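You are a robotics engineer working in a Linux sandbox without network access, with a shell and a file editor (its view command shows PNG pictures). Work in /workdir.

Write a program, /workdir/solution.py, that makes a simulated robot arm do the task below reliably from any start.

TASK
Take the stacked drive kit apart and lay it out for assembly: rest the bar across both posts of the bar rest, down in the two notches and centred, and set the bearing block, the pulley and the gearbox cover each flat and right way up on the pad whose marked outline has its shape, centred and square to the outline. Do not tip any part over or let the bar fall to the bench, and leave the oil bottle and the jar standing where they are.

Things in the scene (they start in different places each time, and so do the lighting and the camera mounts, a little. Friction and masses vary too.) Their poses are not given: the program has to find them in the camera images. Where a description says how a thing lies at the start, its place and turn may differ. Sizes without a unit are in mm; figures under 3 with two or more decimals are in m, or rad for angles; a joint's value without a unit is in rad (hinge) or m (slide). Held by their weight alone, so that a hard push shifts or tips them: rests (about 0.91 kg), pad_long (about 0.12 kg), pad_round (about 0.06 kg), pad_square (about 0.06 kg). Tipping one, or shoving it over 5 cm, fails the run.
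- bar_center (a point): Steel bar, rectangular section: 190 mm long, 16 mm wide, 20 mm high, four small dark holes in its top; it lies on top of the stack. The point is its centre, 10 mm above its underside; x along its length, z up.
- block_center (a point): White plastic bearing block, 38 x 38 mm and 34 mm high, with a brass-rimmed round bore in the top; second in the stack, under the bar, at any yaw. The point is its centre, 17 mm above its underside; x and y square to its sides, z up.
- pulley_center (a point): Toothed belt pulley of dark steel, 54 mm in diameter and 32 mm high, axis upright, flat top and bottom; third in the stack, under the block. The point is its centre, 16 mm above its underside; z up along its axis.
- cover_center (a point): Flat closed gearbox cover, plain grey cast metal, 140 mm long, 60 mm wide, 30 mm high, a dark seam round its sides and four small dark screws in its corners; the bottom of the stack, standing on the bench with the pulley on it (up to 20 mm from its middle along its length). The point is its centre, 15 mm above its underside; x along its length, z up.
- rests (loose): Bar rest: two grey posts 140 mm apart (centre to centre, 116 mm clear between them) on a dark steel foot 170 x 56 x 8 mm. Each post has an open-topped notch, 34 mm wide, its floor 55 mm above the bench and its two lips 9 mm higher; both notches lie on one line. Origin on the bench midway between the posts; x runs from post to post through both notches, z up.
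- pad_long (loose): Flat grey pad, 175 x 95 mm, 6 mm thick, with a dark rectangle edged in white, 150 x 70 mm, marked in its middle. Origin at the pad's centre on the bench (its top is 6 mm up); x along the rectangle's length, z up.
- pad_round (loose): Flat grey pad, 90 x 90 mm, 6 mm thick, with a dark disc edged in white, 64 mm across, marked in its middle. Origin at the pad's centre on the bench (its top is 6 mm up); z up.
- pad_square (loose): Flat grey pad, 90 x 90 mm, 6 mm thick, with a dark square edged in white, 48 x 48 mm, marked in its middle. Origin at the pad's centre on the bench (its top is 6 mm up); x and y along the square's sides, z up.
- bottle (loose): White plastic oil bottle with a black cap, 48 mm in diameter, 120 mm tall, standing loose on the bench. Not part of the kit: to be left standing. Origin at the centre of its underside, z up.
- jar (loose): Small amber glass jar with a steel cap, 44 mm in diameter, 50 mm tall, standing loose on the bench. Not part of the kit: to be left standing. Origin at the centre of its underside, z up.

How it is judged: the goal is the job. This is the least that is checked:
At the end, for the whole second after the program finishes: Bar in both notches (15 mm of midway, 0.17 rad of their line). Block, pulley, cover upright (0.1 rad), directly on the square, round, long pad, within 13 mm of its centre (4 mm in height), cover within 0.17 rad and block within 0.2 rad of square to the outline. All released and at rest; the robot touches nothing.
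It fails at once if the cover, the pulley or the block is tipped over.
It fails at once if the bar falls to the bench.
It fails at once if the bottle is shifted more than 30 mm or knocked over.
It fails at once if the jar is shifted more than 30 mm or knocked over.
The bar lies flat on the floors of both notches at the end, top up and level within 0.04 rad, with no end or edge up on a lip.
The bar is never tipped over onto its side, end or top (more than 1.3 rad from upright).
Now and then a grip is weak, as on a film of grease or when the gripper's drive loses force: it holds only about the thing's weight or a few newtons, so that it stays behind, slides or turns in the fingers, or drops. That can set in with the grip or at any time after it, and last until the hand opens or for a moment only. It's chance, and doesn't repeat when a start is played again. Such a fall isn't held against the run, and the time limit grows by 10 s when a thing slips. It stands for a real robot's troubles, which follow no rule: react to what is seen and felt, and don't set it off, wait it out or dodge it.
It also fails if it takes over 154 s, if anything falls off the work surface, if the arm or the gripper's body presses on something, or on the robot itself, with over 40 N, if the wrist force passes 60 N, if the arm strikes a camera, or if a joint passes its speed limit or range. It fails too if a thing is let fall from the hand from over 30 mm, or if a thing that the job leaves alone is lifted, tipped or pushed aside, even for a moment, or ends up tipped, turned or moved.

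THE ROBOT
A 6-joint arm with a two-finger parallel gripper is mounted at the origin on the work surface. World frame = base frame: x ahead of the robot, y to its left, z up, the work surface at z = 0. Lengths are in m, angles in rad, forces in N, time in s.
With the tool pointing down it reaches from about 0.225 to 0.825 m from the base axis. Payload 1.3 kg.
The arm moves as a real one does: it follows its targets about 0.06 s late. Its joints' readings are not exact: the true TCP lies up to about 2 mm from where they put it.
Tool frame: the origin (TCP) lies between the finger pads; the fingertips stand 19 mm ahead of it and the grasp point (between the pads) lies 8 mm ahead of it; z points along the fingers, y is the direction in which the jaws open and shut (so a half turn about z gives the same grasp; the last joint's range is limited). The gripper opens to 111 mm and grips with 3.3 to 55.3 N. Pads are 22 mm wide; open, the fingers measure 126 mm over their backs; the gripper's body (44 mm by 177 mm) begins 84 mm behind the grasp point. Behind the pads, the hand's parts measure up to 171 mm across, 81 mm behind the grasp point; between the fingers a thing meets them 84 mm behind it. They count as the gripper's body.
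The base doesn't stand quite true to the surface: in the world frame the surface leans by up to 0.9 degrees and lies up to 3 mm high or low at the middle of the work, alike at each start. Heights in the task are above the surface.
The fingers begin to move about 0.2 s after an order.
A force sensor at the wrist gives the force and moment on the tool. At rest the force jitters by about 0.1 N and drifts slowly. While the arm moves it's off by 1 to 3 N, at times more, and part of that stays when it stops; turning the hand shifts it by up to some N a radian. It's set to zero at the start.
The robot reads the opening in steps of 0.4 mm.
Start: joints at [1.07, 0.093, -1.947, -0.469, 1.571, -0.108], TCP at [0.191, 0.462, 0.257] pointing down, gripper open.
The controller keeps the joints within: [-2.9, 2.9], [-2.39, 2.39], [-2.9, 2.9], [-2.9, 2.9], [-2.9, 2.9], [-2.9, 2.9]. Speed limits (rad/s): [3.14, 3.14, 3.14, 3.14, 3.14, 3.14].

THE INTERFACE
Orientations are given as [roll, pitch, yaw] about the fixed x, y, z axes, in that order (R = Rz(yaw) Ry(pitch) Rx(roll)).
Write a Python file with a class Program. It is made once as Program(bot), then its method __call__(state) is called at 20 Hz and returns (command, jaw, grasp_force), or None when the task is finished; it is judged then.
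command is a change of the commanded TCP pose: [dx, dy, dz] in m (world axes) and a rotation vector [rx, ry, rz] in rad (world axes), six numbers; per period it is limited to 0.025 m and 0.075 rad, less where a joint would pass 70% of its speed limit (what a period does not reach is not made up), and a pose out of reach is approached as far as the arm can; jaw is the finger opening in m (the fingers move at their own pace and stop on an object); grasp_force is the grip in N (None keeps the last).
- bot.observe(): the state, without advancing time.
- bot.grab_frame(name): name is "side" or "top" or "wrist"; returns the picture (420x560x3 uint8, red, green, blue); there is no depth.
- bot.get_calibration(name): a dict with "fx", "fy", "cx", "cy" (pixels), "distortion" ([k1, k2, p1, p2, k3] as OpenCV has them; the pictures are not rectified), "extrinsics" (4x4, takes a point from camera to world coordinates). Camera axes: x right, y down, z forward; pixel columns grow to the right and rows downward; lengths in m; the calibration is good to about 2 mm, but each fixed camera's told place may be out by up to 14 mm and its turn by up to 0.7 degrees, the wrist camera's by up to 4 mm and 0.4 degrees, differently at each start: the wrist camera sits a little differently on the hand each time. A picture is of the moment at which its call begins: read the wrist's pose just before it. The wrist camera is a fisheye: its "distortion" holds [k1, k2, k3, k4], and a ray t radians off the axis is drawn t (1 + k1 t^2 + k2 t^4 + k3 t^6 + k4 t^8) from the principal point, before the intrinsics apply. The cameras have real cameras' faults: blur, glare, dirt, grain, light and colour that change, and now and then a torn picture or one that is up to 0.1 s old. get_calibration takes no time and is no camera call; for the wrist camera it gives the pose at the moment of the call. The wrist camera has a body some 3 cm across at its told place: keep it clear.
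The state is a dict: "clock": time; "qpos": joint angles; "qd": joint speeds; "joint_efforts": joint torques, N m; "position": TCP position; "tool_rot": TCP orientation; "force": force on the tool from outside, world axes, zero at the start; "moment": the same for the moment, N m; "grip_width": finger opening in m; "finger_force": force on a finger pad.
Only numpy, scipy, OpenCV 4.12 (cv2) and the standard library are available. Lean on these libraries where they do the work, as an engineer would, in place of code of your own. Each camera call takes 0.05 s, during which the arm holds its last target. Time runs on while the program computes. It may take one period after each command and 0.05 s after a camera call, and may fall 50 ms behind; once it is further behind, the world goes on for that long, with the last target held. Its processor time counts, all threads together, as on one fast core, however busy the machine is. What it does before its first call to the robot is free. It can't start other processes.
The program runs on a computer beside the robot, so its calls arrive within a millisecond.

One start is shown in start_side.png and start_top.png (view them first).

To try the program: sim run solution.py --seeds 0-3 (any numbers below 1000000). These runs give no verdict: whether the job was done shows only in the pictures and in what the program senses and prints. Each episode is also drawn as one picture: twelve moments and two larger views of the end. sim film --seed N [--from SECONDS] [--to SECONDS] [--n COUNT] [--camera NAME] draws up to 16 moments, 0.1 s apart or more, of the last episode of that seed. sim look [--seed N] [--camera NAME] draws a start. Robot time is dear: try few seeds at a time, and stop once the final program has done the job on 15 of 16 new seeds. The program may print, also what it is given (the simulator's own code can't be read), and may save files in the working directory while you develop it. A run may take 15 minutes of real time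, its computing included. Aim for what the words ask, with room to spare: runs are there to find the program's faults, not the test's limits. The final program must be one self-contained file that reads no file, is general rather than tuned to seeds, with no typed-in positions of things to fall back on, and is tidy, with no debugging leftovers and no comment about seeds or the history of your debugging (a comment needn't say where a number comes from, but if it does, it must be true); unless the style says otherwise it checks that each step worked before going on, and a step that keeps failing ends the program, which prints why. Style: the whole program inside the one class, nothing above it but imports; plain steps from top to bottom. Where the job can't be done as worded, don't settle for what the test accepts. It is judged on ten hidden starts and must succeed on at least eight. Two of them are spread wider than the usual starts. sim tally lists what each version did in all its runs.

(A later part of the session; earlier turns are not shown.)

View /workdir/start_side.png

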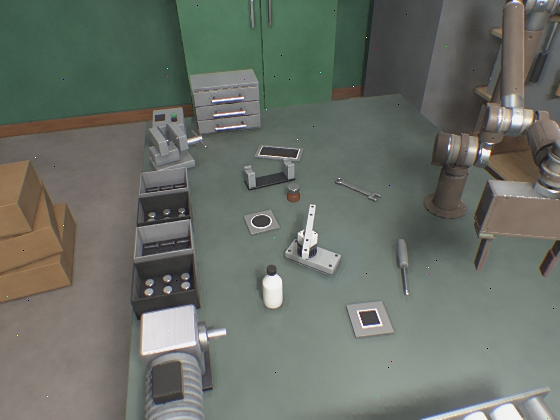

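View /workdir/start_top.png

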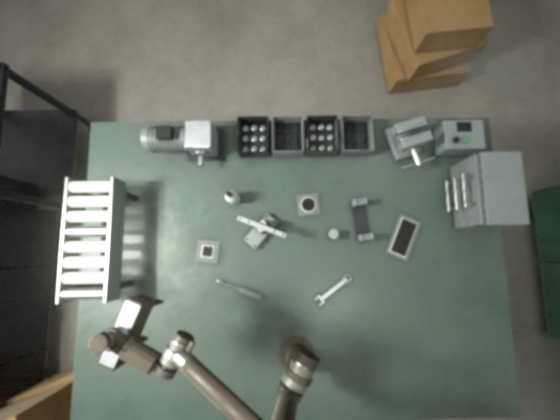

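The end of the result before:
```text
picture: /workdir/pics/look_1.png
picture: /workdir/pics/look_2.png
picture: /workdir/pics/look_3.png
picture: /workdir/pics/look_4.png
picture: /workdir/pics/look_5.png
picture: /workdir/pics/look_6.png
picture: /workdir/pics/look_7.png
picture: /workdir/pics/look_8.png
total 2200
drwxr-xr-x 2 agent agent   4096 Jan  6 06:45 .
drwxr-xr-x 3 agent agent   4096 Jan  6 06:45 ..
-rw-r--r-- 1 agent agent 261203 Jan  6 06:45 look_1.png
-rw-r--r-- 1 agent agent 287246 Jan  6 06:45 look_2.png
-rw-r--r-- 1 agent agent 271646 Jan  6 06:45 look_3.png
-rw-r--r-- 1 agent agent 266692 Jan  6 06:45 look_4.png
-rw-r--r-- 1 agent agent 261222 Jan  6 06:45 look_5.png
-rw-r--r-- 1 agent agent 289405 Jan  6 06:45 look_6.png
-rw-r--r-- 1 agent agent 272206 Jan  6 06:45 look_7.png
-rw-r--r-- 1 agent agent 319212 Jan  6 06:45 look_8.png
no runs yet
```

```bash
cd /workdir; python3 -c "
import cv2,numpy as np
im=[cv2.imread(f'pics/look_{i}.png') for i in range(1,9)]
print([i.shape for i in im])
cv2.imwrite('m.png',np.vstack([np.hstack(im[0:3]),np.hstack(im[3:6]),np.hstack(im[6:8]+[im[0]*0])]))"
```

View /workdir/m.png

```text
[(420, 560, 3), (420, 560, 3), (420, 560, 3), (420, 560, 3), (420, 560, 3), (420, 560, 3), (420, 560, 3), (420, 560, 3)]
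```

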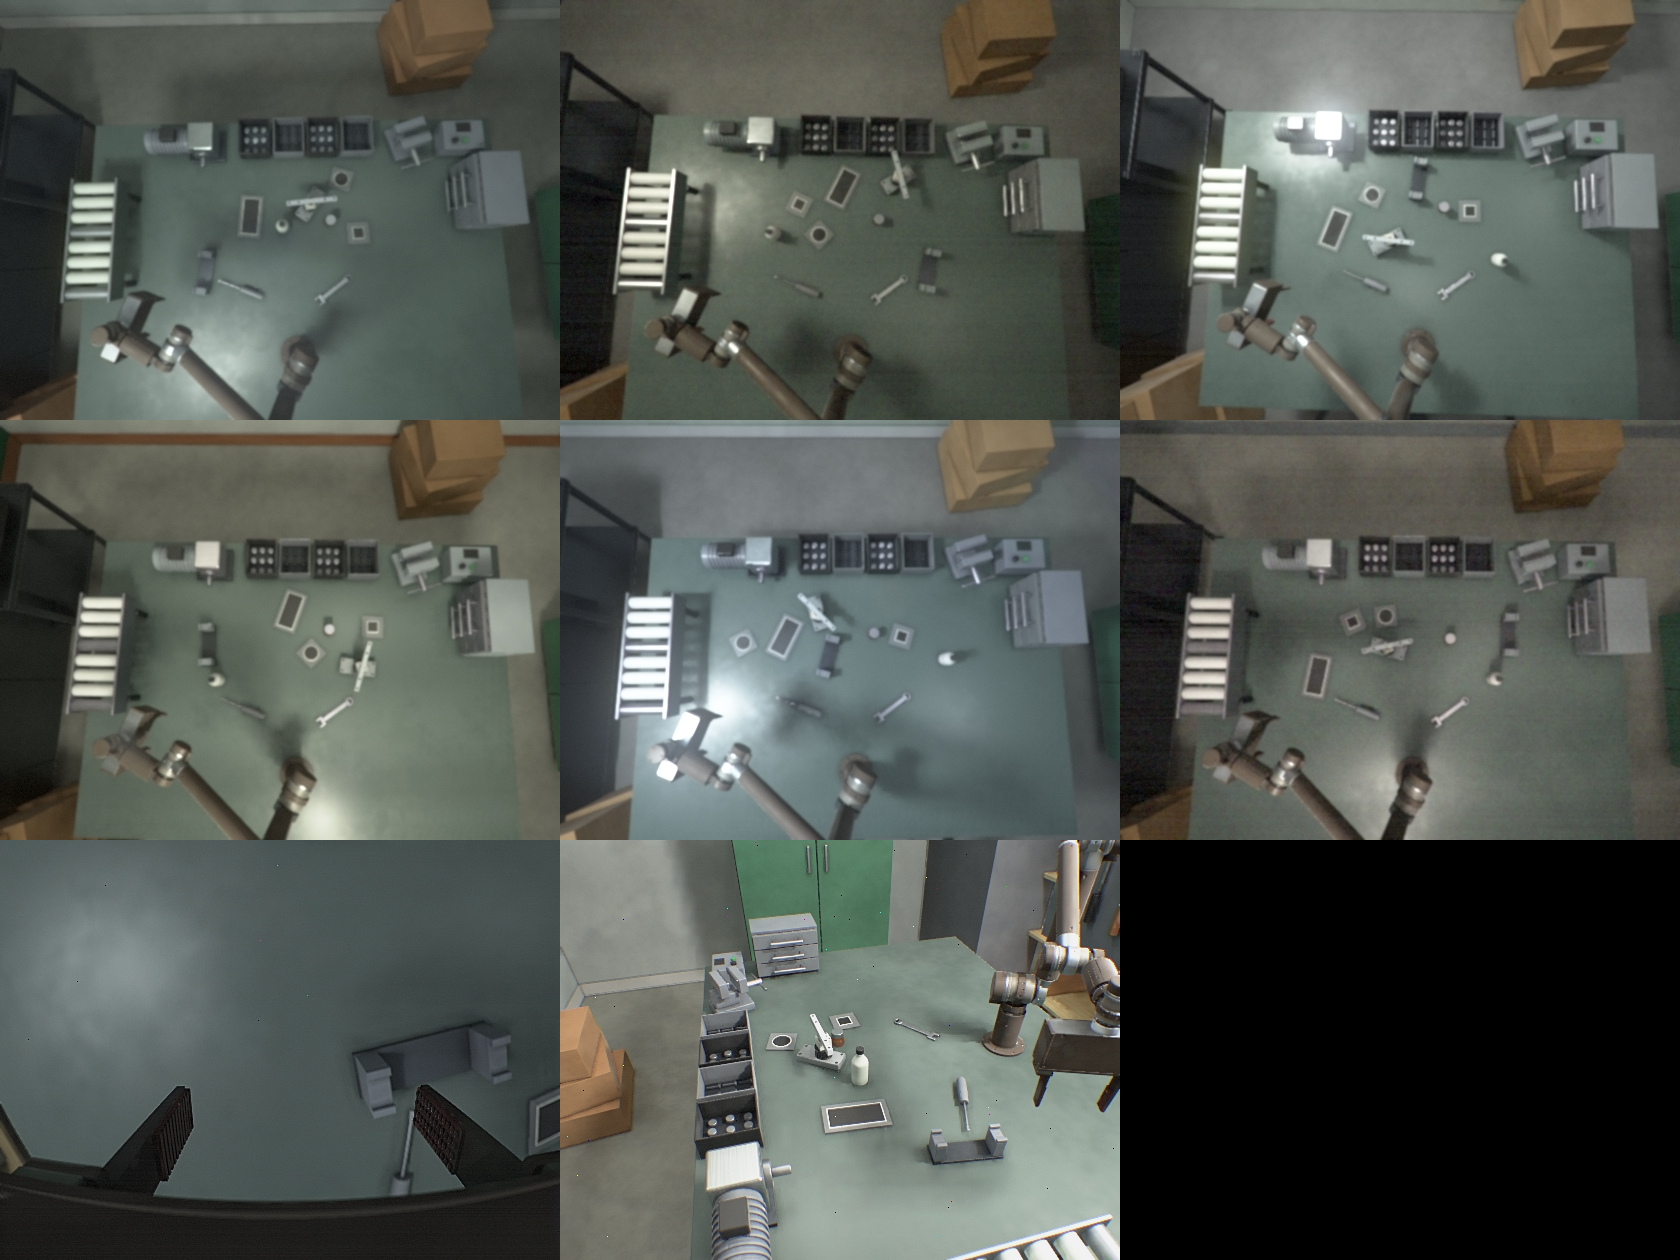

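```bash
cd /workdir; mkdir -p data; cat > probe0.py <<'E'
import numpy as np, cv2
from scipy.spatial.transform import Rotation as Rot
np.set_printoptions(precision=4,suppress=True,linewidth=150)
class Program:
    def __init__(s,bot):
        s.bot=bot
        print(bot.observe())
        for n in ('side','top','wrist'): print(n,bot.get_calibration(n))
        st=bot.observe()
        R=Rot.from_euler('xyz',st['tool_rot']).as_matrix() if np.size(st['tool_rot'])==3 else np.array(st['tool_rot'])
        T=np.eye(4);T[:3,:3]=R;T[:3,3]=st['position']
        print(np.linalg.inv(T)@np.array(bot.get_calibration('wrist')['extrinsics']))
    def __call__(s,st):
        return None
E
sim run probe0.py --seeds 1
```

```text
seed 1: ran (1.3 s)
  peaks (forces smoothed over 0.04 s; joint_speed as a share of its limit): {'wrist_N': 1.88, 'joint_speed': 0.02}
  printed:
    {'clock': 0.0, 'qpos': array([ 1.0687,  0.1039, -1.9538, -0.4596,  1.5738, -0.1076]), 'qd': array([ 0.0018, -0.0385,  0.0493, -0.0628, -0.0032,  0.0006]), 'joint_efforts': array([  0.0543, -10.6645,   8.0546,  -1.8489,   0.0304,   0.031 ]), 'position': array([0.1898, 0.4585, 0.2475]), 'tool_rot': array([-3.1357,  0.0268,  1.1763]), 'force': array([0., 0., 0.]), 'moment': array([0.0133, 0.0089, 0.005 ]), 'finger_force': 0.0, 'grip_width': 0.111168}
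    side {'fx': 405.74333333333334, 'fy': 405.88916666666665, 'cx': 281.18, 'cy': 209.58166666666665, 'distortion': array([ 0.0087, -0.0566, -0.0003,  0.0001,  0.0376]), 'extrinsics': array([[-0.9708,  0.1616, -0.1773,  0.7354],
           [ 0.2392,  0.597 , -0.7658,  0.8854],
           [-0.0179, -0.7858, -0.6182,  0.8033],
           [ 0.    ,  0.    ,  0.    ,  1.    ]])}
    top {'fx': 303.8233333333334, 'fy': 303.8233333333334, 'cx': 294.96999999999997, 'cy': 212.74333333333334, 'distortion': array([0., 0., 0., 0., 0.]), 'extrinsics': array([[-0.02  , -0.9897,  0.1417,  0.3592],
           [-0.9997,  0.0221,  0.0134, -0.0017],
           [-0.0164, -0.1414, -0.9898,  1.2408],
           [ 0.    ,  0.    ,  0.    ,  1.    ]])}
    wrist {'fx': 366.8875, 'fy': 366.625, 'cx': 279.5, 'cy': 209.5, 'distortion': array([-0.012,  0.   ,  0.   ,  0.   ]), 'extrinsics': array([[ 0.9233, -0.3685, -0.1086,  0.2039],
           [-0.3841, -0.8903, -0.2448,  0.5304],
           [-0.0065,  0.2677, -0.9635,  0.391 ],
           [ 0.    ,  0.    ,  0.    ,  1.    ]])}
    [[ 0.0004 -0.9703 -0.2418  0.0679]
     [ 1.      0.0005 -0.0004 -0.0154]
     [ 0.0005 -0.2418  0.9703 -0.1453]
     [ 0.      0.      0.      1.    ]]
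1 run
```

```bash
cd /workdir; cat > probe1.py <<'E'
import numpy as np, cv2, pickle, glob
from scipy.spatial.transform import Rotation as Rot
np.set_printoptions(precision=4,suppress=True,linewidth=150)
class Program:
    def __init__(s,bot):
        s.bot=bot; s.log=[]; s.views=[]; s.g=s.run()
    def __call__(s,st):
        s.st=st; s.log.append(dict(st,cmd=getattr(s,'p',None)))
        return next(s.g,None)
    def move(s,p,R,T):
        p0,R0=s.p.copy(),s.R; rv=(R*R0.inv()).as_rotvec(); n=int(T*20); u0=0
        for i in range(1,n+1):
            t=i/n; u=t*t*(3-2*t); s.p=p0+(p-p0)*u
            yield np.r_[(p-p0)*(u-u0),rv*(u-u0)],0.111,None
            u0=u
        s.R=R
    def snap(s,n):
        st=s.bot.observe(); c=s.bot.get_calibration(n); im=s.bot.grab_frame(n)
        s.views.append((n,st,c,im))
    def run(s):
        for i in range(10): yield np.zeros(6),0.111,None
        s.p=np.array(s.st['position']); s.R=Rot.from_euler('xyz',s.st['tool_rot'])
        s.snap('top'); s.snap('side')
        for az in (0.8,0.4,0,-0.4,-0.8):
            yield from s.move(np.array([.53*np.cos(az),.53*np.sin(az),.32]),Rot.from_euler('xyz',[np.pi,-.12,az]),1.0)
            for i in range(6): yield np.zeros(6),0.111,None
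            s.snap('wrist')
            print(s.p,s.st['position'],s.st['tool_rot'],s.st['qpos'],s.st['force'])
        pickle.dump((s.log,s.views),open(f'data/s{len(glob.glob("data/s*.pkl"))}_{np.random.default_rng().integers(1e6)}.pkl','wb'))
E
sim run probe1.py --seeds 1-2; ls data
```

```text
seed 1: ran (8.65 s)
  peaks (forces smoothed over 0.04 s; joint_speed as a share of its limit): {'wrist_N': 3.08, 'joint_speed': 0.23}
  printed:
    [0.3693 0.3802 0.32  ] [0.3705 0.3834 0.33  ] [ 3.1358 -0.1467  0.8018] [ 0.698   0.058  -1.8337 -0.4674  1.5802 -0.1027] [-0.6543 -0.1674 -0.5636]
    [0.4882 0.2064 0.32  ] [0.4904 0.2095 0.3309] [ 3.136  -0.1498  0.4006] [ 0.2992  0.0565 -1.8343 -0.4697  1.5803 -0.1003] [-0.9085  0.0472 -0.8325]
    [0.53 0.   0.32] [0.5319 0.0048 0.3309] [ 3.1366 -0.1497  0.0037] [-0.0959  0.0534 -1.8376 -0.4697  1.5806 -0.0984] [-1.4302 -0.15   -0.8259]
    [ 0.4882 -0.2064  0.32  ] [ 0.491  -0.2005  0.3308] [ 3.1395 -0.1497 -0.3958] [-0.494   0.0496 -1.8417 -0.4697  1.5834 -0.0972] [-2.4376  0.5416 -0.9756]
    [ 0.3693 -0.3802  0.32  ] [ 0.373  -0.3746  0.3307] [ 3.1408 -0.1492 -0.796 ] [-0.8946  0.0456 -1.8459 -0.4693  1.5846 -0.0975] [-2.3121  0.32   -1.0217]
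seed 2: ran (8.65 s)
  peaks (forces smoothed over 0.04 s; joint_speed as a share of its limit): {'wrist_N': 3.08, 'joint_speed': 0.23}
  printed:
    [0.3693 0.3802 0.32  ] [0.3705 0.3834 0.33  ] [ 3.1358 -0.1467  0.8018] [ 0.698   0.058  -1.8337 -0.4674  1.5802 -0.1027] [-0.3558 -0.4779 -0.4974]
    [0.4882 0.2064 0.32  ] [0.4904 0.2095 0.3309] [ 3.136  -0.1498  0.4006] [ 0.2992  0.0565 -1.8343 -0.4697  1.5803 -0.1003] [-0.3152 -0.6844 -0.5943]
    [0.53 0.   0.32] [0.5319 0.0048 0.3309] [ 3.1366 -0.1497  0.0037] [-0.0959  0.0534 -1.8376 -0.4697  1.5806 -0.0984] [-0.285  -0.2182 -0.2594]
    [ 0.4882 -0.2064  0.32  ] [ 0.491  -0.2005  0.3308] [ 3.1395 -0.1497 -0.3957] [-0.494   0.0496 -1.8417 -0.4697  1.5834 -0.0972] [-1.0548 -0.383  -0.7228]
    [ 0.3693 -0.3802  0.32  ] [ 0.373  -0.3746  0.3307] [ 3.1408 -0.1492 -0.796 ] [-0.8946  0.0456 -1.8459 -0.4694  1.5846 -0.0975] [-0.9032 -0.3377 -0.2159]
seed 1 drawn, picture: /workdir/pics/film_3_1.png
seed 2 drawn, picture: /workdir/pics/film_3_2.png
2 run
s0_952651.pkl
s1_903829.pkl
```

```bash
cd /workdir; python3 -c "
import pickle,numpy as np,cv2,glob
np.set_printoptions(precision=4,suppress=True,linewidth=170)
fs=sorted(glob.glob('data/s*.pkl'))
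log,v=pickle.load(open(fs[0],'rb'))
for l in log[:70]: print(round(l['clock'],2),l['position'],l['cmd'],l['tool_rot'],l['force'])
rows=[]
for f in fs:
    log,v=pickle.load(open(f,'rb'))
    im=[x[3][...,::-1] for x in v]
    rows+= [np.hstack(im[1:4]),np.hstack(im[4:7])]
cv2.imwrite('m.png',np.vstack(rows))
"
```

View /workdir/m.png

```text
0.0 [0.1898 0.4585 0.2475] None [-3.1357  0.0268  1.1763] [0. 0. 0.]
0.05 [0.1897 0.4587 0.2477] None [-3.1356  0.0262  1.1765] [-0.0154 -0.1122  0.0738]
0.1 [0.1892 0.4577 0.2458] None [-3.1348  0.0317  1.1764] [-0.2832 -0.3057 -2.4802]
0.15 [0.1898 0.4586 0.2477] None [-3.1354  0.0262  1.1763] [-0.4608  1.0277  0.7137]
0.2 [0.1896 0.4585 0.2473] None [-3.135   0.0272  1.1764] [0.0032 0.3744 0.3104]
0.25 [0.1893 0.4578 0.246 ] None [-3.1346  0.0312  1.1763] [-0.0869 -0.2323 -2.6384]
0.3 [0.1898 0.4587 0.2478] None [-3.1352  0.0258  1.1763] [0.0763 0.6024 0.7427]
0.35 [0.1895 0.4584 0.2471] None [-3.1348  0.028   1.1764] [-0.3187  0.2666 -0.0888]
0.4 [0.1894 0.4579 0.2462] None [-3.1347  0.0305  1.1762] [ 0.0118 -0.281  -1.7537]
0.45 [0.1898 0.4588 0.2478] None [-3.1352  0.0257  1.1763] [-0.2258  0.5923  0.7056]
0.5 [0.1895 0.4582 0.2468] None [-3.1347  0.0287  1.1763] [-0.2248  0.8711 -0.4118]
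0.65 [0.1895 0.4581 0.2467] [0.1908 0.4577 0.2474] [-3.1347  0.0292  1.1762] [-0.0294  0.1005 -1.7594]
0.7 [0.1896 0.4581 0.2467] [0.1945 0.456  0.2489] [-3.1337  0.0291  1.1756] [ 0.0126 -0.0201 -1.9584]
0.75 [0.1905 0.458  0.2484] [0.2004 0.4535 0.2513] [-3.1344  0.0247  1.1739] [-0.3469  0.888  -2.1181]
0.8 [0.1947 0.4561 0.2509] [0.2082 0.4501 0.2544] [-3.1339  0.019   1.1665] [-2.4547  0.177  -1.1762]
0.85 [0.2046 0.4521 0.2551] [0.2176 0.446  0.2583] [-3.1401  0.0098  1.1485] [-0.9049 -0.639  -1.4155]
0.9 [0.2144 0.4482 0.2596] [0.2283 0.4414 0.2626] [3.1399 0.0006 1.129 ] [-0.265   0.664  -0.6128]
0.95 [0.2239 0.4443 0.264 ] [0.2401 0.4362 0.2674] [-3.1405 -0.0088  1.1074] [-1.3192  0.9771 -0.8765]
1.0 [0.2361 0.439  0.2688] [0.2528 0.4308 0.2726] [ 3.1399 -0.0184  1.0823] [-0.5532 -0.4592  0.5644]
1.05 [0.249  0.4336 0.2739] [0.2659 0.425  0.2779] [ 3.1374 -0.029   1.0559] [-1.9119 -0.3177  0.8459]
1.1 [0.2621 0.4282 0.2793] [0.2794 0.4192 0.2834] [ 3.1365 -0.0401  1.0285] [-2.1438  0.0986 -0.9492]
1.15 [0.2758 0.4224 0.2848] [0.2928 0.4134 0.2889] [ 3.135  -0.0513  1.0001] [-2.1758 -1.1894 -2.7839]
1.2 [0.2895 0.4166 0.2902] [0.306  0.4077 0.2942] [ 3.1336 -0.0625  0.972 ] [-0.2119 -0.1388 -1.47  ]
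1.25 [0.3029 0.4109 0.2955] [0.3186 0.4022 0.2994] [ 3.1324 -0.0734  0.9446] [-0.2934  0.117  -0.5362]
1.3 [0.3159 0.4052 0.3007] [0.3304 0.3971 0.3042] [ 3.1323 -0.084   0.9181] [-0.9629  0.0776  1.4636]
1.35 [0.3284 0.3995 0.3058] [0.3412 0.3924 0.3086] [ 3.1325 -0.0945  0.8916] [-0.5647 -0.1186 -0.0418]
1.4 [0.3405 0.3936 0.3112] [0.3506 0.3883 0.3124] [ 3.1328 -0.1056  0.8655] [ 0.8651  0.6443 -1.3043]
1.45 [0.3522 0.3872 0.3162] [0.3583 0.3849 0.3156] [ 3.1279 -0.1152  0.8409] [ 2.3428  0.7932 -1.2345]
1.5 [0.36   0.3834 0.3206] [0.3642 0.3824 0.318 ] [ 3.1274 -0.1239  0.8233] [-0.367  -0.7902 -0.755 ]
1.55 [0.3651 0.3821 0.3244] [0.368  0.3808 0.3195] [ 3.1311 -0.1326  0.8112] [-0.6149  0.596  -0.3765]
1.6 [0.37   0.3802 0.3274] [0.3693 0.3802 0.32  ] [ 3.1272 -0.139   0.8024] [-0.6139  1.4425 -1.5052]
1.65 [0.3718 0.38   0.3288] [0.3693 0.3802 0.32  ] [ 3.1282 -0.1424  0.7986] [-0.5043  0.3192 -0.4671]
1.7 [0.3712 0.3812 0.3292] [0.3693 0.3802 0.32  ] [ 3.1318 -0.1436  0.7998] [-1.2064 -0.5896 -0.9796]
1.75 [0.37   0.3829 0.3293] [0.3693 0.3802 0.32  ] [ 3.1399 -0.1448  0.8005] [-0.9285  0.0671 -1.1131]
1.8 [0.3698 0.3835 0.3295] [0.3693 0.3802 0.32  ] [ 3.1404 -0.1456  0.8011] [-1.0723  0.1632 -0.3679]
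1.85 [0.3703 0.3833 0.3298] [0.3693 0.3802 0.32  ] [ 3.1362 -0.146   0.8018] [-0.6731 -0.103  -0.1774]
1.9 [0.3705 0.3834 0.33  ] [0.3693 0.3802 0.32  ] [ 3.1358 -0.1467  0.8018] [-0.6543 -0.1674 -0.5636]
2.0 [0.3708 0.3835 0.3302] [0.3701 0.3789 0.32  ] [ 3.1351 -0.1473  0.8018] [-0.6408 -0.1714 -0.7017]
2.05 [0.3709 0.3835 0.3303] [0.3726 0.3753 0.32  ] [ 3.1351 -0.1475  0.8014] [-0.7834 -0.0856 -0.5902]
2.1 [0.3711 0.3833 0.3303] [0.3765 0.3696 0.32  ] [ 3.1368 -0.1479  0.8005] [-1.4131  0.4458 -0.8902]
2.15 [0.3751 0.3797 0.3305] [0.3816 0.3621 0.32  ] [ 3.1386 -0.1488  0.7918] [-0.6599  2.6443 -1.2506]
2.2 [0.3826 0.3714 0.3306] [0.3878 0.353  0.32  ] [ 3.1373 -0.1491  0.7726] [ 0.9165  1.3572 -2.5069]
2.25 [0.3899 0.3618 0.3308] [0.3949 0.3427 0.32  ] [ 3.1318 -0.1489  0.752 ] [ 1.386   0.5914 -1.5591]
2.3 [0.3964 0.3526 0.3309] [0.4028 0.3312 0.32  ] [ 3.1364 -0.1494  0.7289] [ 0.4115  0.6079 -0.4162]
2.35 [0.4045 0.341  0.3308] [0.4111 0.319  0.32  ] [ 3.1347 -0.1491  0.703 ] [-0.7713  0.8308  0.2056]
2.4 [0.4133 0.3286 0.3308] [0.4198 0.3063 0.32  ] [ 3.1355 -0.1492  0.6737] [-0.0143 -1.3498  1.0527]
2.45 [0.422  0.3161 0.3309] [0.4287 0.2933 0.32  ] [ 3.1362 -0.1493  0.6444] [-1.1569 -1.7404 -0.3178]
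2.5 [0.431  0.3032 0.3309] [0.4376 0.2803 0.32  ] [ 3.1373 -0.1494  0.6141] [ 0.2721  1.0194 -0.547 ]
2.55 [0.4401 0.2899 0.3309] [0.4463 0.2676 0.32  ] [ 3.1366 -0.1494  0.5837] [-0.71    0.595  -1.9352]
2.6 [0.4486 0.2764 0.3308] [0.4547 0.2554 0.32  ] [ 3.1354 -0.149   0.5539] [-1.6495  1.0206  0.1109]
2.65 [0.4567 0.2628 0.3309] [0.4625 0.2439 0.32  ] [ 3.1324 -0.149   0.525 ] [-0.0467  0.2956  0.5983]
2.7 [0.4642 0.2492 0.3308] [0.4696 0.2335 0.32  ] [ 3.1283 -0.1485  0.4971] [-0.8058 -1.9427  0.7697]
2.75 [0.4716 0.2364 0.3305] [0.4758 0.2245 0.32  ] [ 3.1256 -0.1475  0.4703] [-1.1718 -0.8899  1.286 ]
2.8 [0.4786 0.2246 0.3303] [0.4809 0.217  0.32  ] [ 3.123  -0.1469  0.4445] [-0.4919 -2.6654  1.0797]
2.85 [0.4833 0.2178 0.3304] [0.4848 0.2113 0.32  ] [ 3.1259 -0.1476  0.4271] [-0.3698 -0.5198 -0.6797]
2.9 [0.4871 0.2123 0.3306] [0.4873 0.2077 0.32  ] [ 3.1264 -0.1482  0.4138] [-1.592   0.0779 -0.5986]
2.95 [0.49   0.208  0.3307] [0.4882 0.2064 0.32  ] [ 3.1252 -0.1484  0.4038] [-1.3975 -1.7642 -0.4972]
3.0 [0.4907 0.2076 0.3307] [0.4882 0.2064 0.32  ] [ 3.1285 -0.1487  0.401 ] [-1.3274 -0.6469 -0.7727]
3.05 [0.4906 0.2083 0.3308] [0.4882 0.2064 0.32  ] [ 3.1309 -0.1491  0.4011] [-1.1341 -0.4976 -0.8784]
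3.1 [0.4904 0.2089 0.3309] [0.4882 0.2064 0.32  ] [ 3.133  -0.1495  0.4012] [-1.2296 -0.1192 -0.7002]
3.15 [0.4904 0.2093 0.3309] [0.4882 0.2064 0.32  ] [ 3.1351 -0.1498  0.401 ] [-0.9726  0.0749 -0.4958]
3.2 [0.4903 0.2095 0.3309] [0.4882 0.2064 0.32  ] [ 3.136  -0.1498  0.4008] [-0.9297  0.0107 -0.7735]
3.25 [0.4904 0.2095 0.3309] [0.4882 0.2064 0.32  ] [ 3.136  -0.1498  0.4006] [-0.9085  0.0472 -0.8325]
3.35 [0.4904 0.2095 0.3309] [0.4885 0.2049 0.32  ] [ 3.136  -0.1498  0.4004] [-1.2051 -0.244  -0.7074]
3.4 [0.4904 0.2095 0.3309] [0.4893 0.2006 0.32  ] [ 3.1362 -0.1499  0.4002] [-1.071  -0.0738 -0.5619]
3.45 [0.4905 0.2093 0.3309] [0.4907 0.1939 0.32  ] [ 3.1362 -0.1498  0.3997] [-1.2267  0.1714 -0.4898]
3.5 [0.4914 0.2077 0.331 ] [0.4925 0.1849 0.32  ] [-3.1342 -0.1513  0.3943] [-3.3709  4.6807 -1.3367]
3.55 [0.4954 0.1956 0.3311] [0.4947 0.1741 0.32  ] [ 3.1395 -0.1507  0.3734] [-1.7186  0.3885 -1.9734]
3.6 [0.4986 0.1836 0.3311] [0.4972 0.1618 0.32  ] [ 3.1371 -0.1502  0.3509] [-0.977  -0.4166 -2.6666]
3.65 [0.5011 0.1717 0.3309] [0.5    0.1482 0.32  ] [ 3.1366 -0.1496  0.3281] [-0.9409  0.0829 -2.8825]
```

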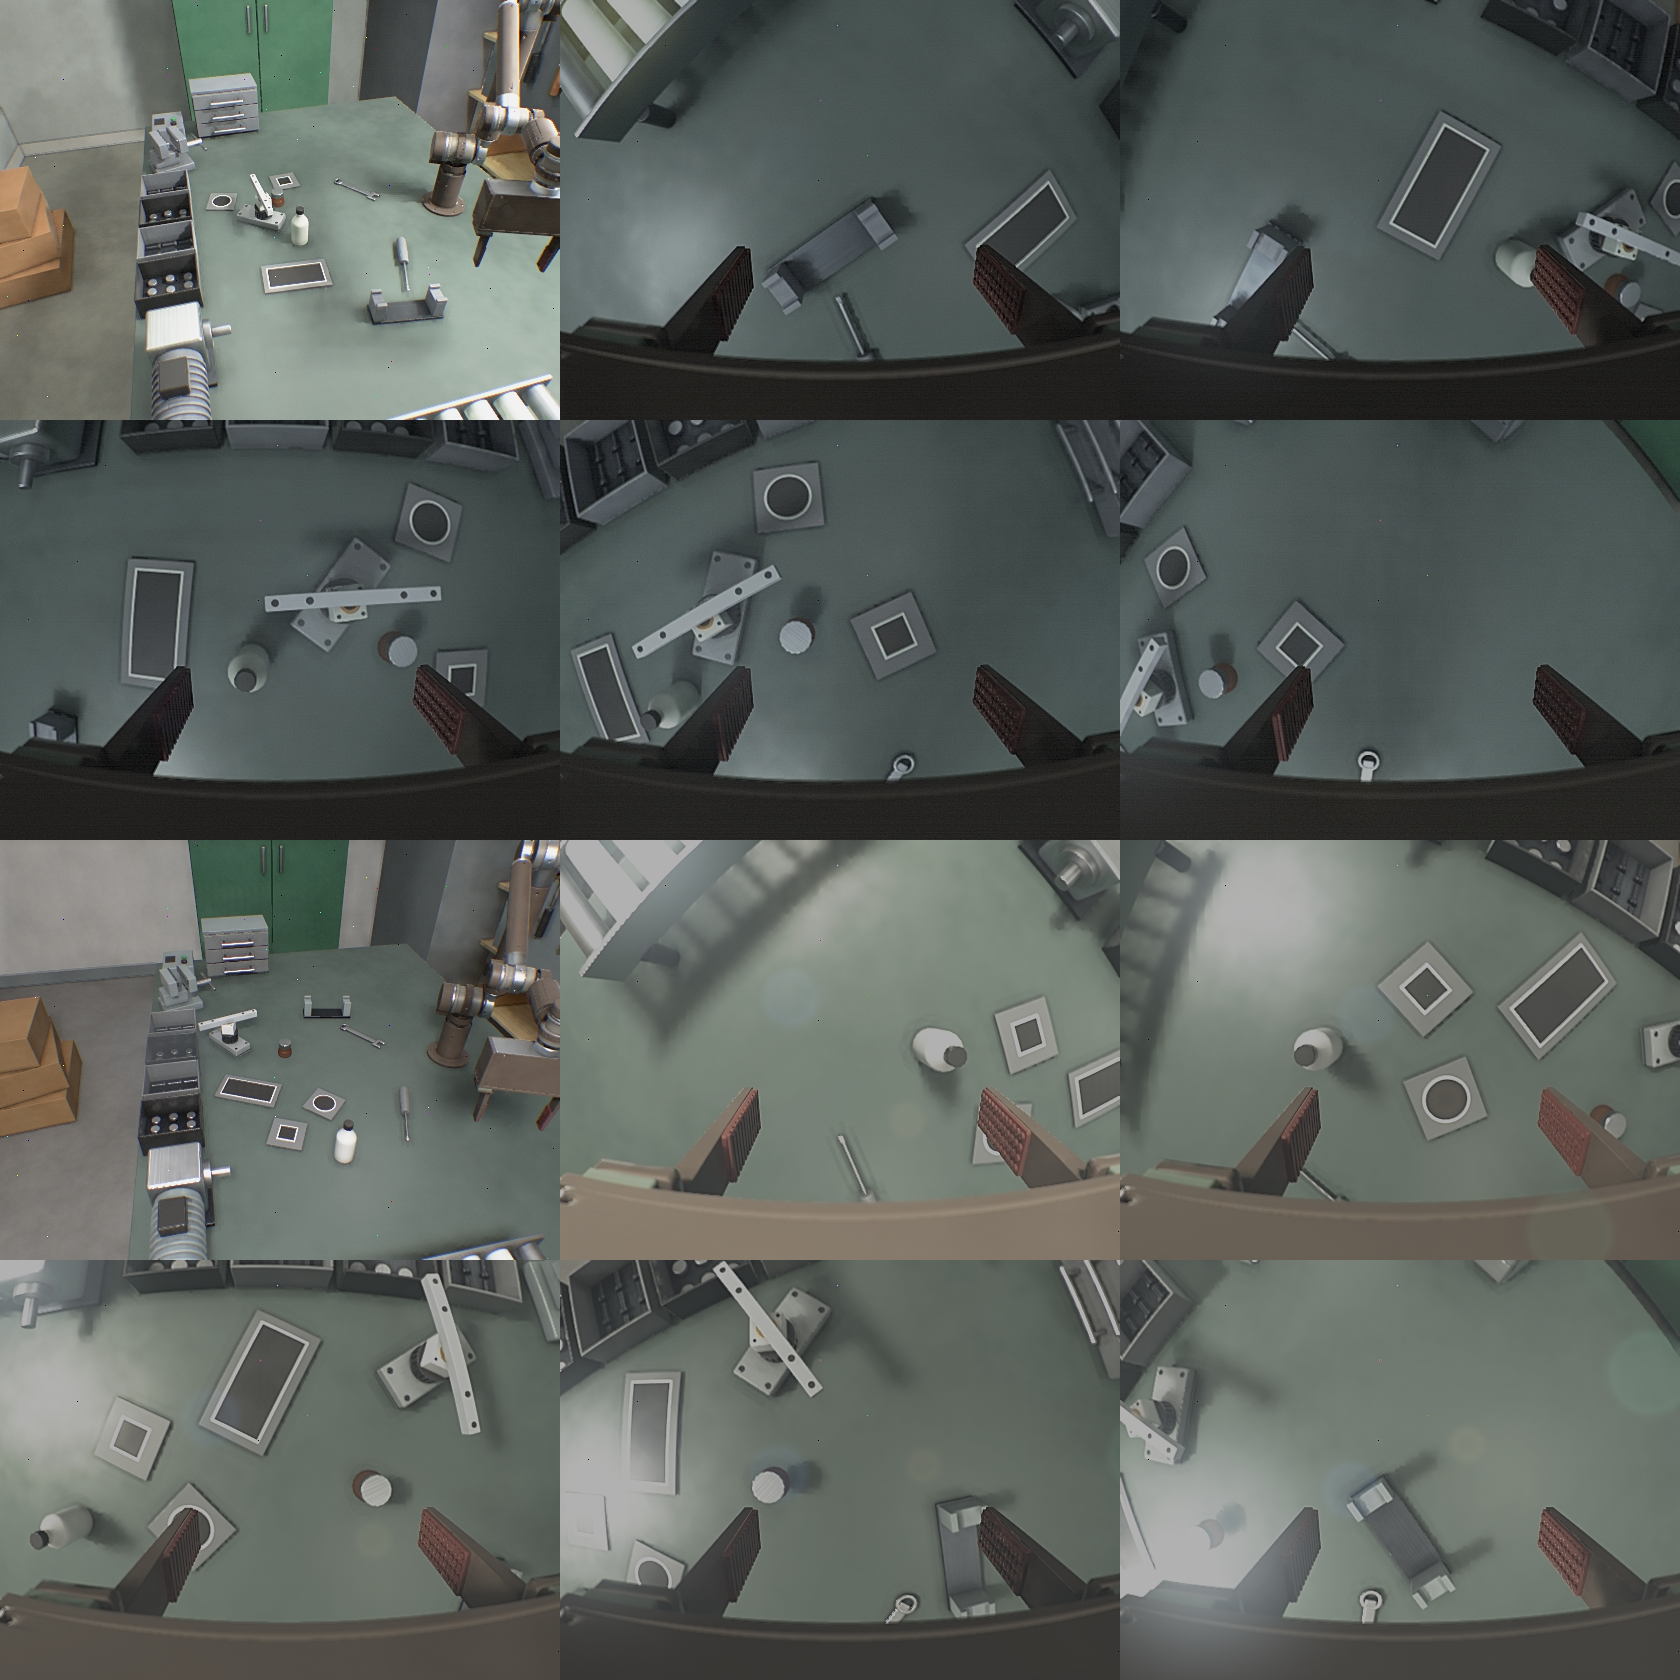

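```bash
cd /workdir; python3 -c "
import pickle,numpy as np,cv2,glob
fs=sorted(glob.glob('data/s*.pkl'))
V=[pickle.load(open(f,'rb'))[1] for f in fs]
def c(k,i,x,y,g=1.6,w=100): 
    im=cv2.copyMakeBorder(V[k][i][3],100,100,100,100,0)[y-w+100:y+w+100,x-w+100:x+w+100,::-1]
    return cv2.resize(cv2.convertScaleAbs(im,alpha=g),(560,560),interpolation=cv2.INTER_CUBIC)
cv2.imwrite('m.png',np.vstack([np.hstack([c(0,2,270,250,2),c(0,4,350,180,1.8),c(0,5,150,190,1.8)]),np.hstack([c(1,6,280,280,1.4,80),c(1,5,210,80,1.4,80),c(0,1,405,305,1,60)]),np.hstack([c(0,1,275,210,1,50),c(1,1,240,195,1,50),c(1,2,380,210,1.3,50)])]))
"
```

View /workdir/m.png

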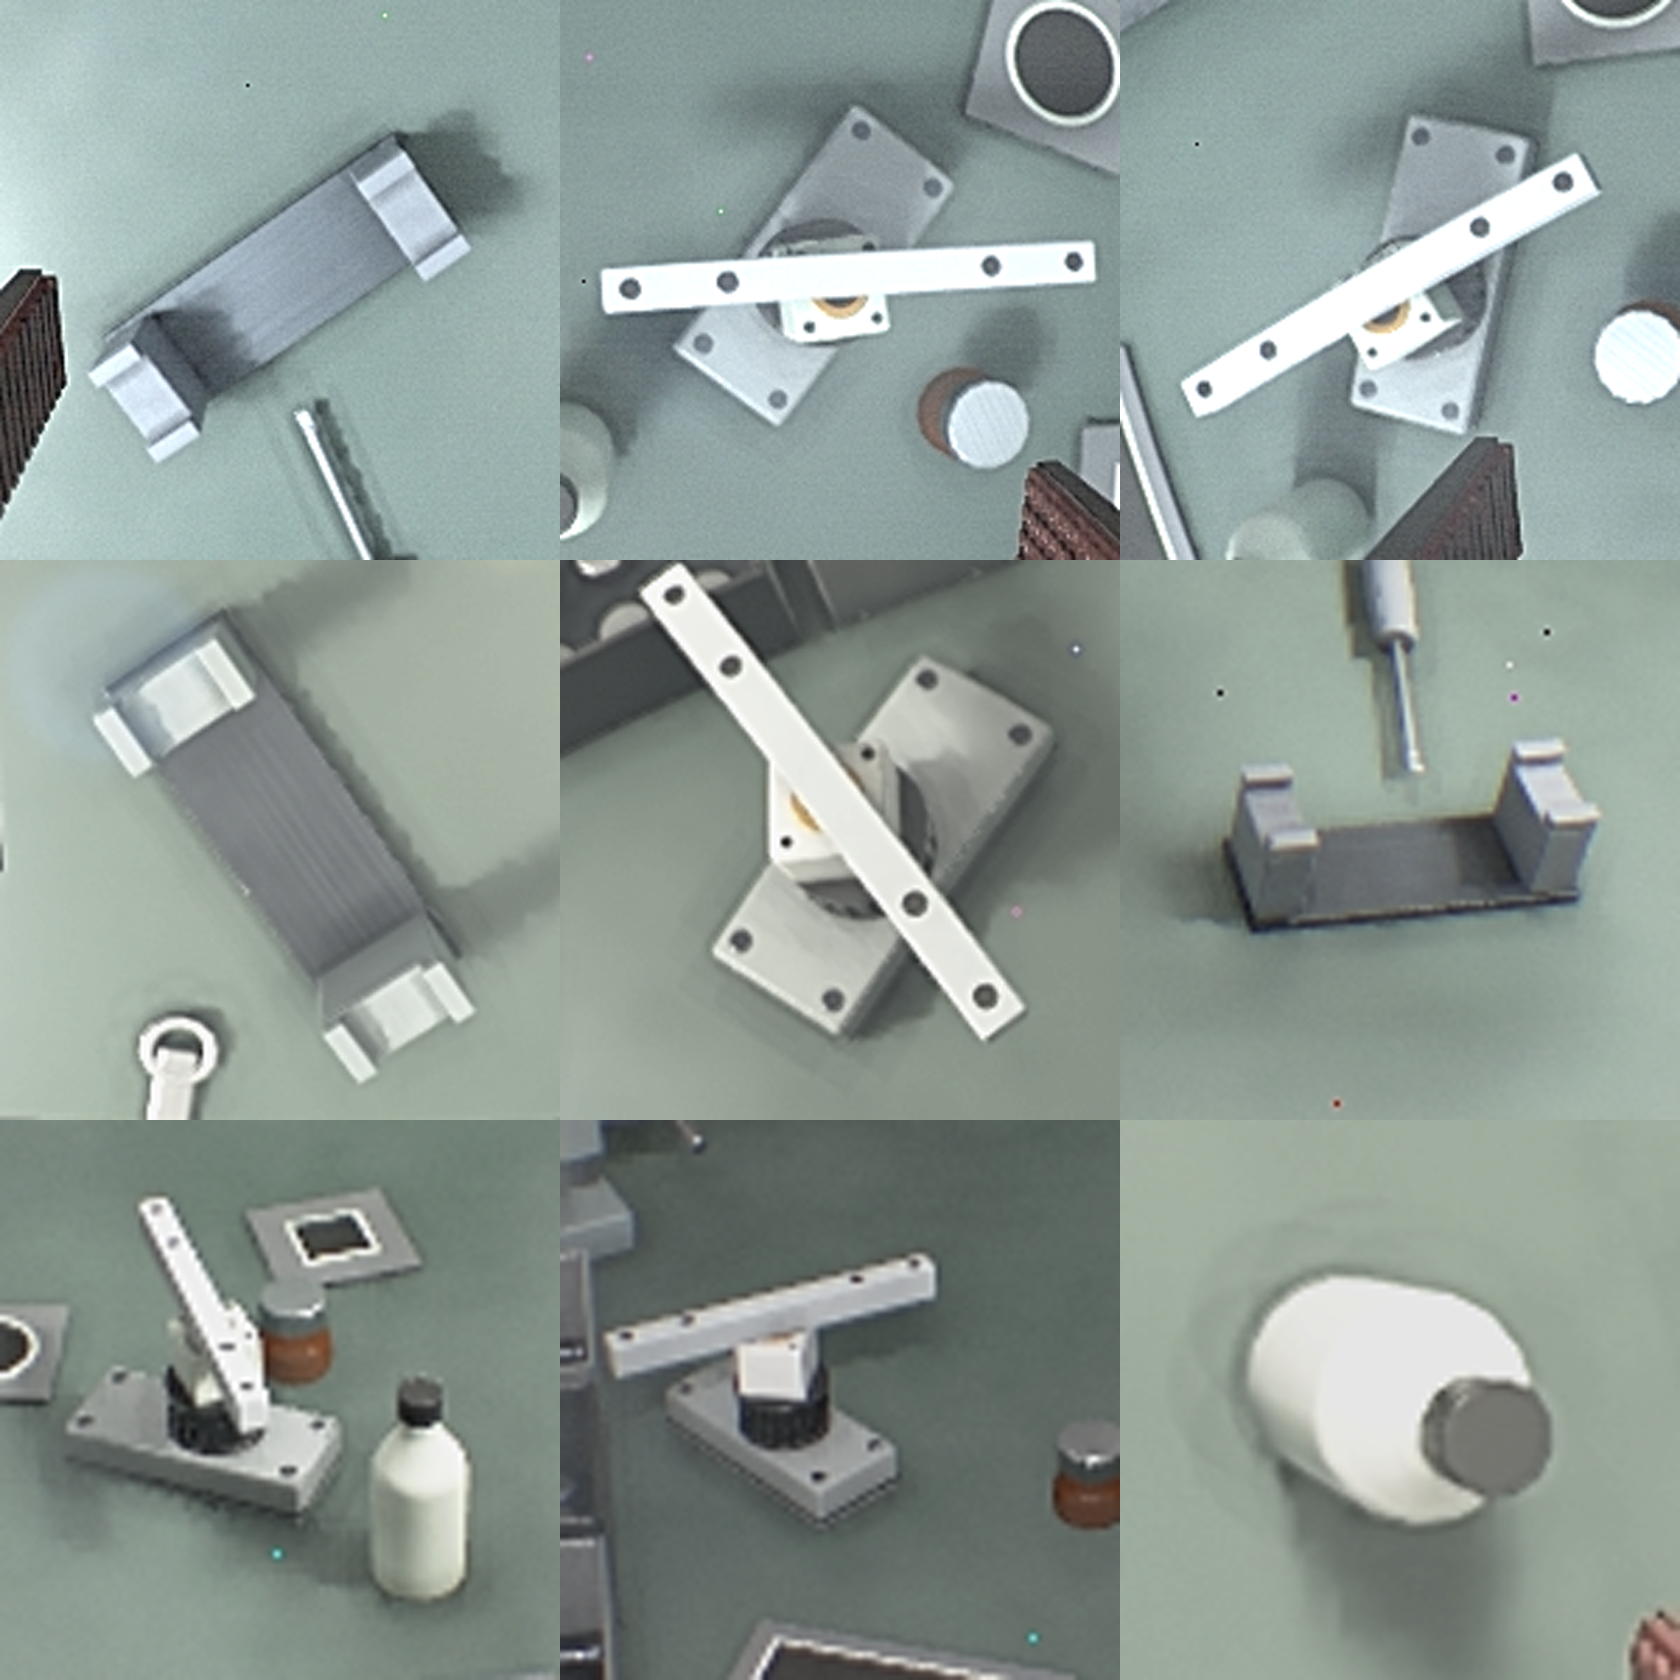

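```bash
cd /workdir; cat > lib0.py <<'E'
import pickle,numpy as np,cv2,glob
np.set_printoptions(precision=4,suppress=True,linewidth=170)
def proj(v,P):
    n,st,c,im=v
    T=np.linalg.inv(c['extrinsics']); X=P@T[:3,:3].T+T[:3,3]
    if n=='wrist':
        r=np.hypot(X[...,0],X[...,1])+1e-12; t=np.arctan2(r,X[...,2]); s=t*(1+c['distortion'][0]*t*t)/r
    else: s=1/X[...,2]
    return np.stack([c['fx']*X[...,0]*s+c['cx'],c['fy']*X[...,1]*s+c['cy']],-1)
def ortho(v,x,y,z,yaw,w,h,res):
    a,b=np.meshgrid((np.arange(w)-w/2)*res,-(np.arange(h)-h/2)*res)
    P=np.stack([x+a*np.cos(yaw)-b*np.sin(yaw),y+a*np.sin(yaw)+b*np.cos(yaw),z+0*a],-1)
    return cv2.remap(v[3][...,::-1].copy(),proj(v,P).astype('f4'),None,cv2.INTER_CUBIC)
E
python3 -c "
from lib0 import *
fs=sorted(glob.glob('data/s*.pkl'))
V=[pickle.load(open(f,'rb'))[1] for f in fs]
rows=[]
for k in (0,1):
  r=[]
  for z in (.006,.116):
    O=[ortho(v,.52,0,z,-np.pi/2,800,450,.00125).astype(float) for v in V[k][2:]]
    M=[ortho((v[0],v[1],v[2],np.where(np.arange(420)[:,None,None]<245,255,0).astype('u1')+0*v[3]),.52,0,z,-np.pi/2,800,450,.00125)/255. for v in V[k][2:]]
    r.append(sum(o*m for o,m in zip(O,M))/(sum(M)+1e-6)*1.5)
  rows.append(np.hstack(r))
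cv2.imwrite('m.png',np.vstack(rows))
for k in (0,1):
  st,c=V[k][3][1:3]
  from scipy.spatial.transform import Rotation as Rot
  T=np.eye(4);T[:3,:3]=Rot.from_euler('xyz',st['tool_rot']).as_matrix();T[:3,3]=st['position']
  print(np.linalg.inv(T)@c['extrinsics'],c['fx'],c['cx'])
"
```

View /workdir/m.png

```bash
cd /workdir; time (for s in $(seq 10 39); do sim look --seed $s --camera top; done > looks.txt); python3 -c "
import cv2,numpy as np
im=[cv2.resize(cv2.imread(l.split()[-1])[135:335,160:440],None,fx=1.25,fy=1.25) for l in open('looks.txt')]
cv2.imwrite('m2.png',np.vstack([np.hstack(im[i:i+5]) for i in range(0,30,5)]))"
```

View /workdir/m2.png

```text
[[ 0.0004 -0.9703 -0.2418  0.0679]
 [ 1.      0.0005 -0.0004 -0.0154]
 [ 0.0005 -0.2418  0.9703 -0.1453]
 [ 0.      0.      0.      1.    ]] 366.8875 279.5
[[ 0.0004 -0.9703 -0.2418  0.0679]
 [ 1.      0.0005 -0.0004 -0.0154]
 [ 0.0005 -0.2418  0.9703 -0.1453]
 [ 0.      0.      0.      1.    ]] 366.8875 279.5
[ WARN:0@1.588] global loadsave.cpp:1063 imwrite_ Unsupported depth image for selected encoder is fallbacked to CV_8U.
```

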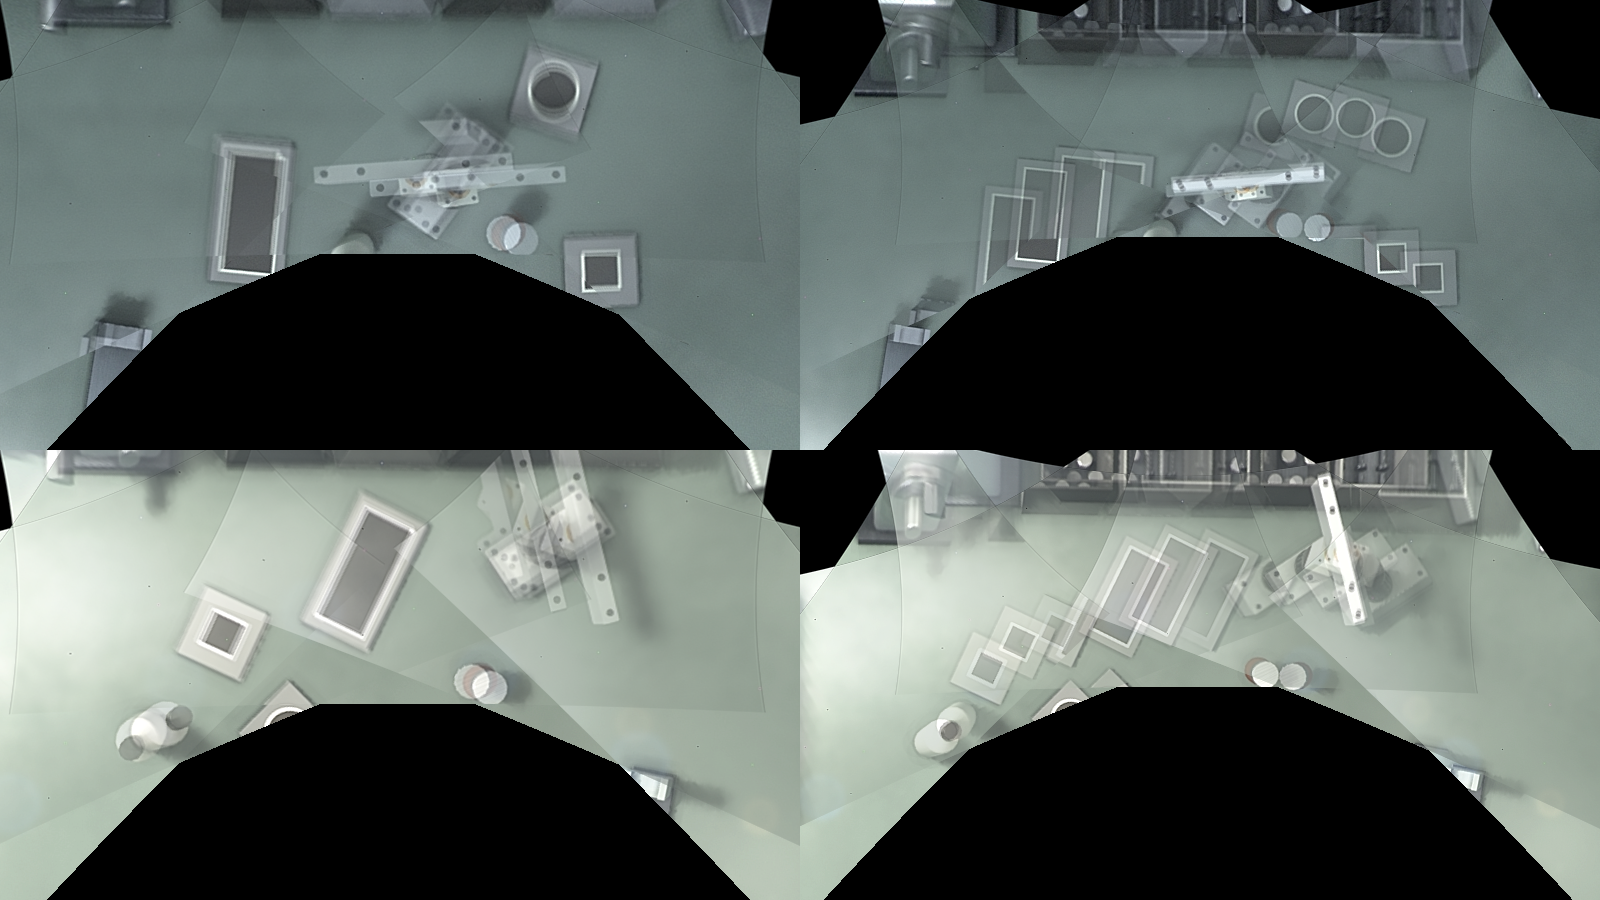

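```text

real	1m5.070s
user	0m0.877s
sys	0m0.241s
```

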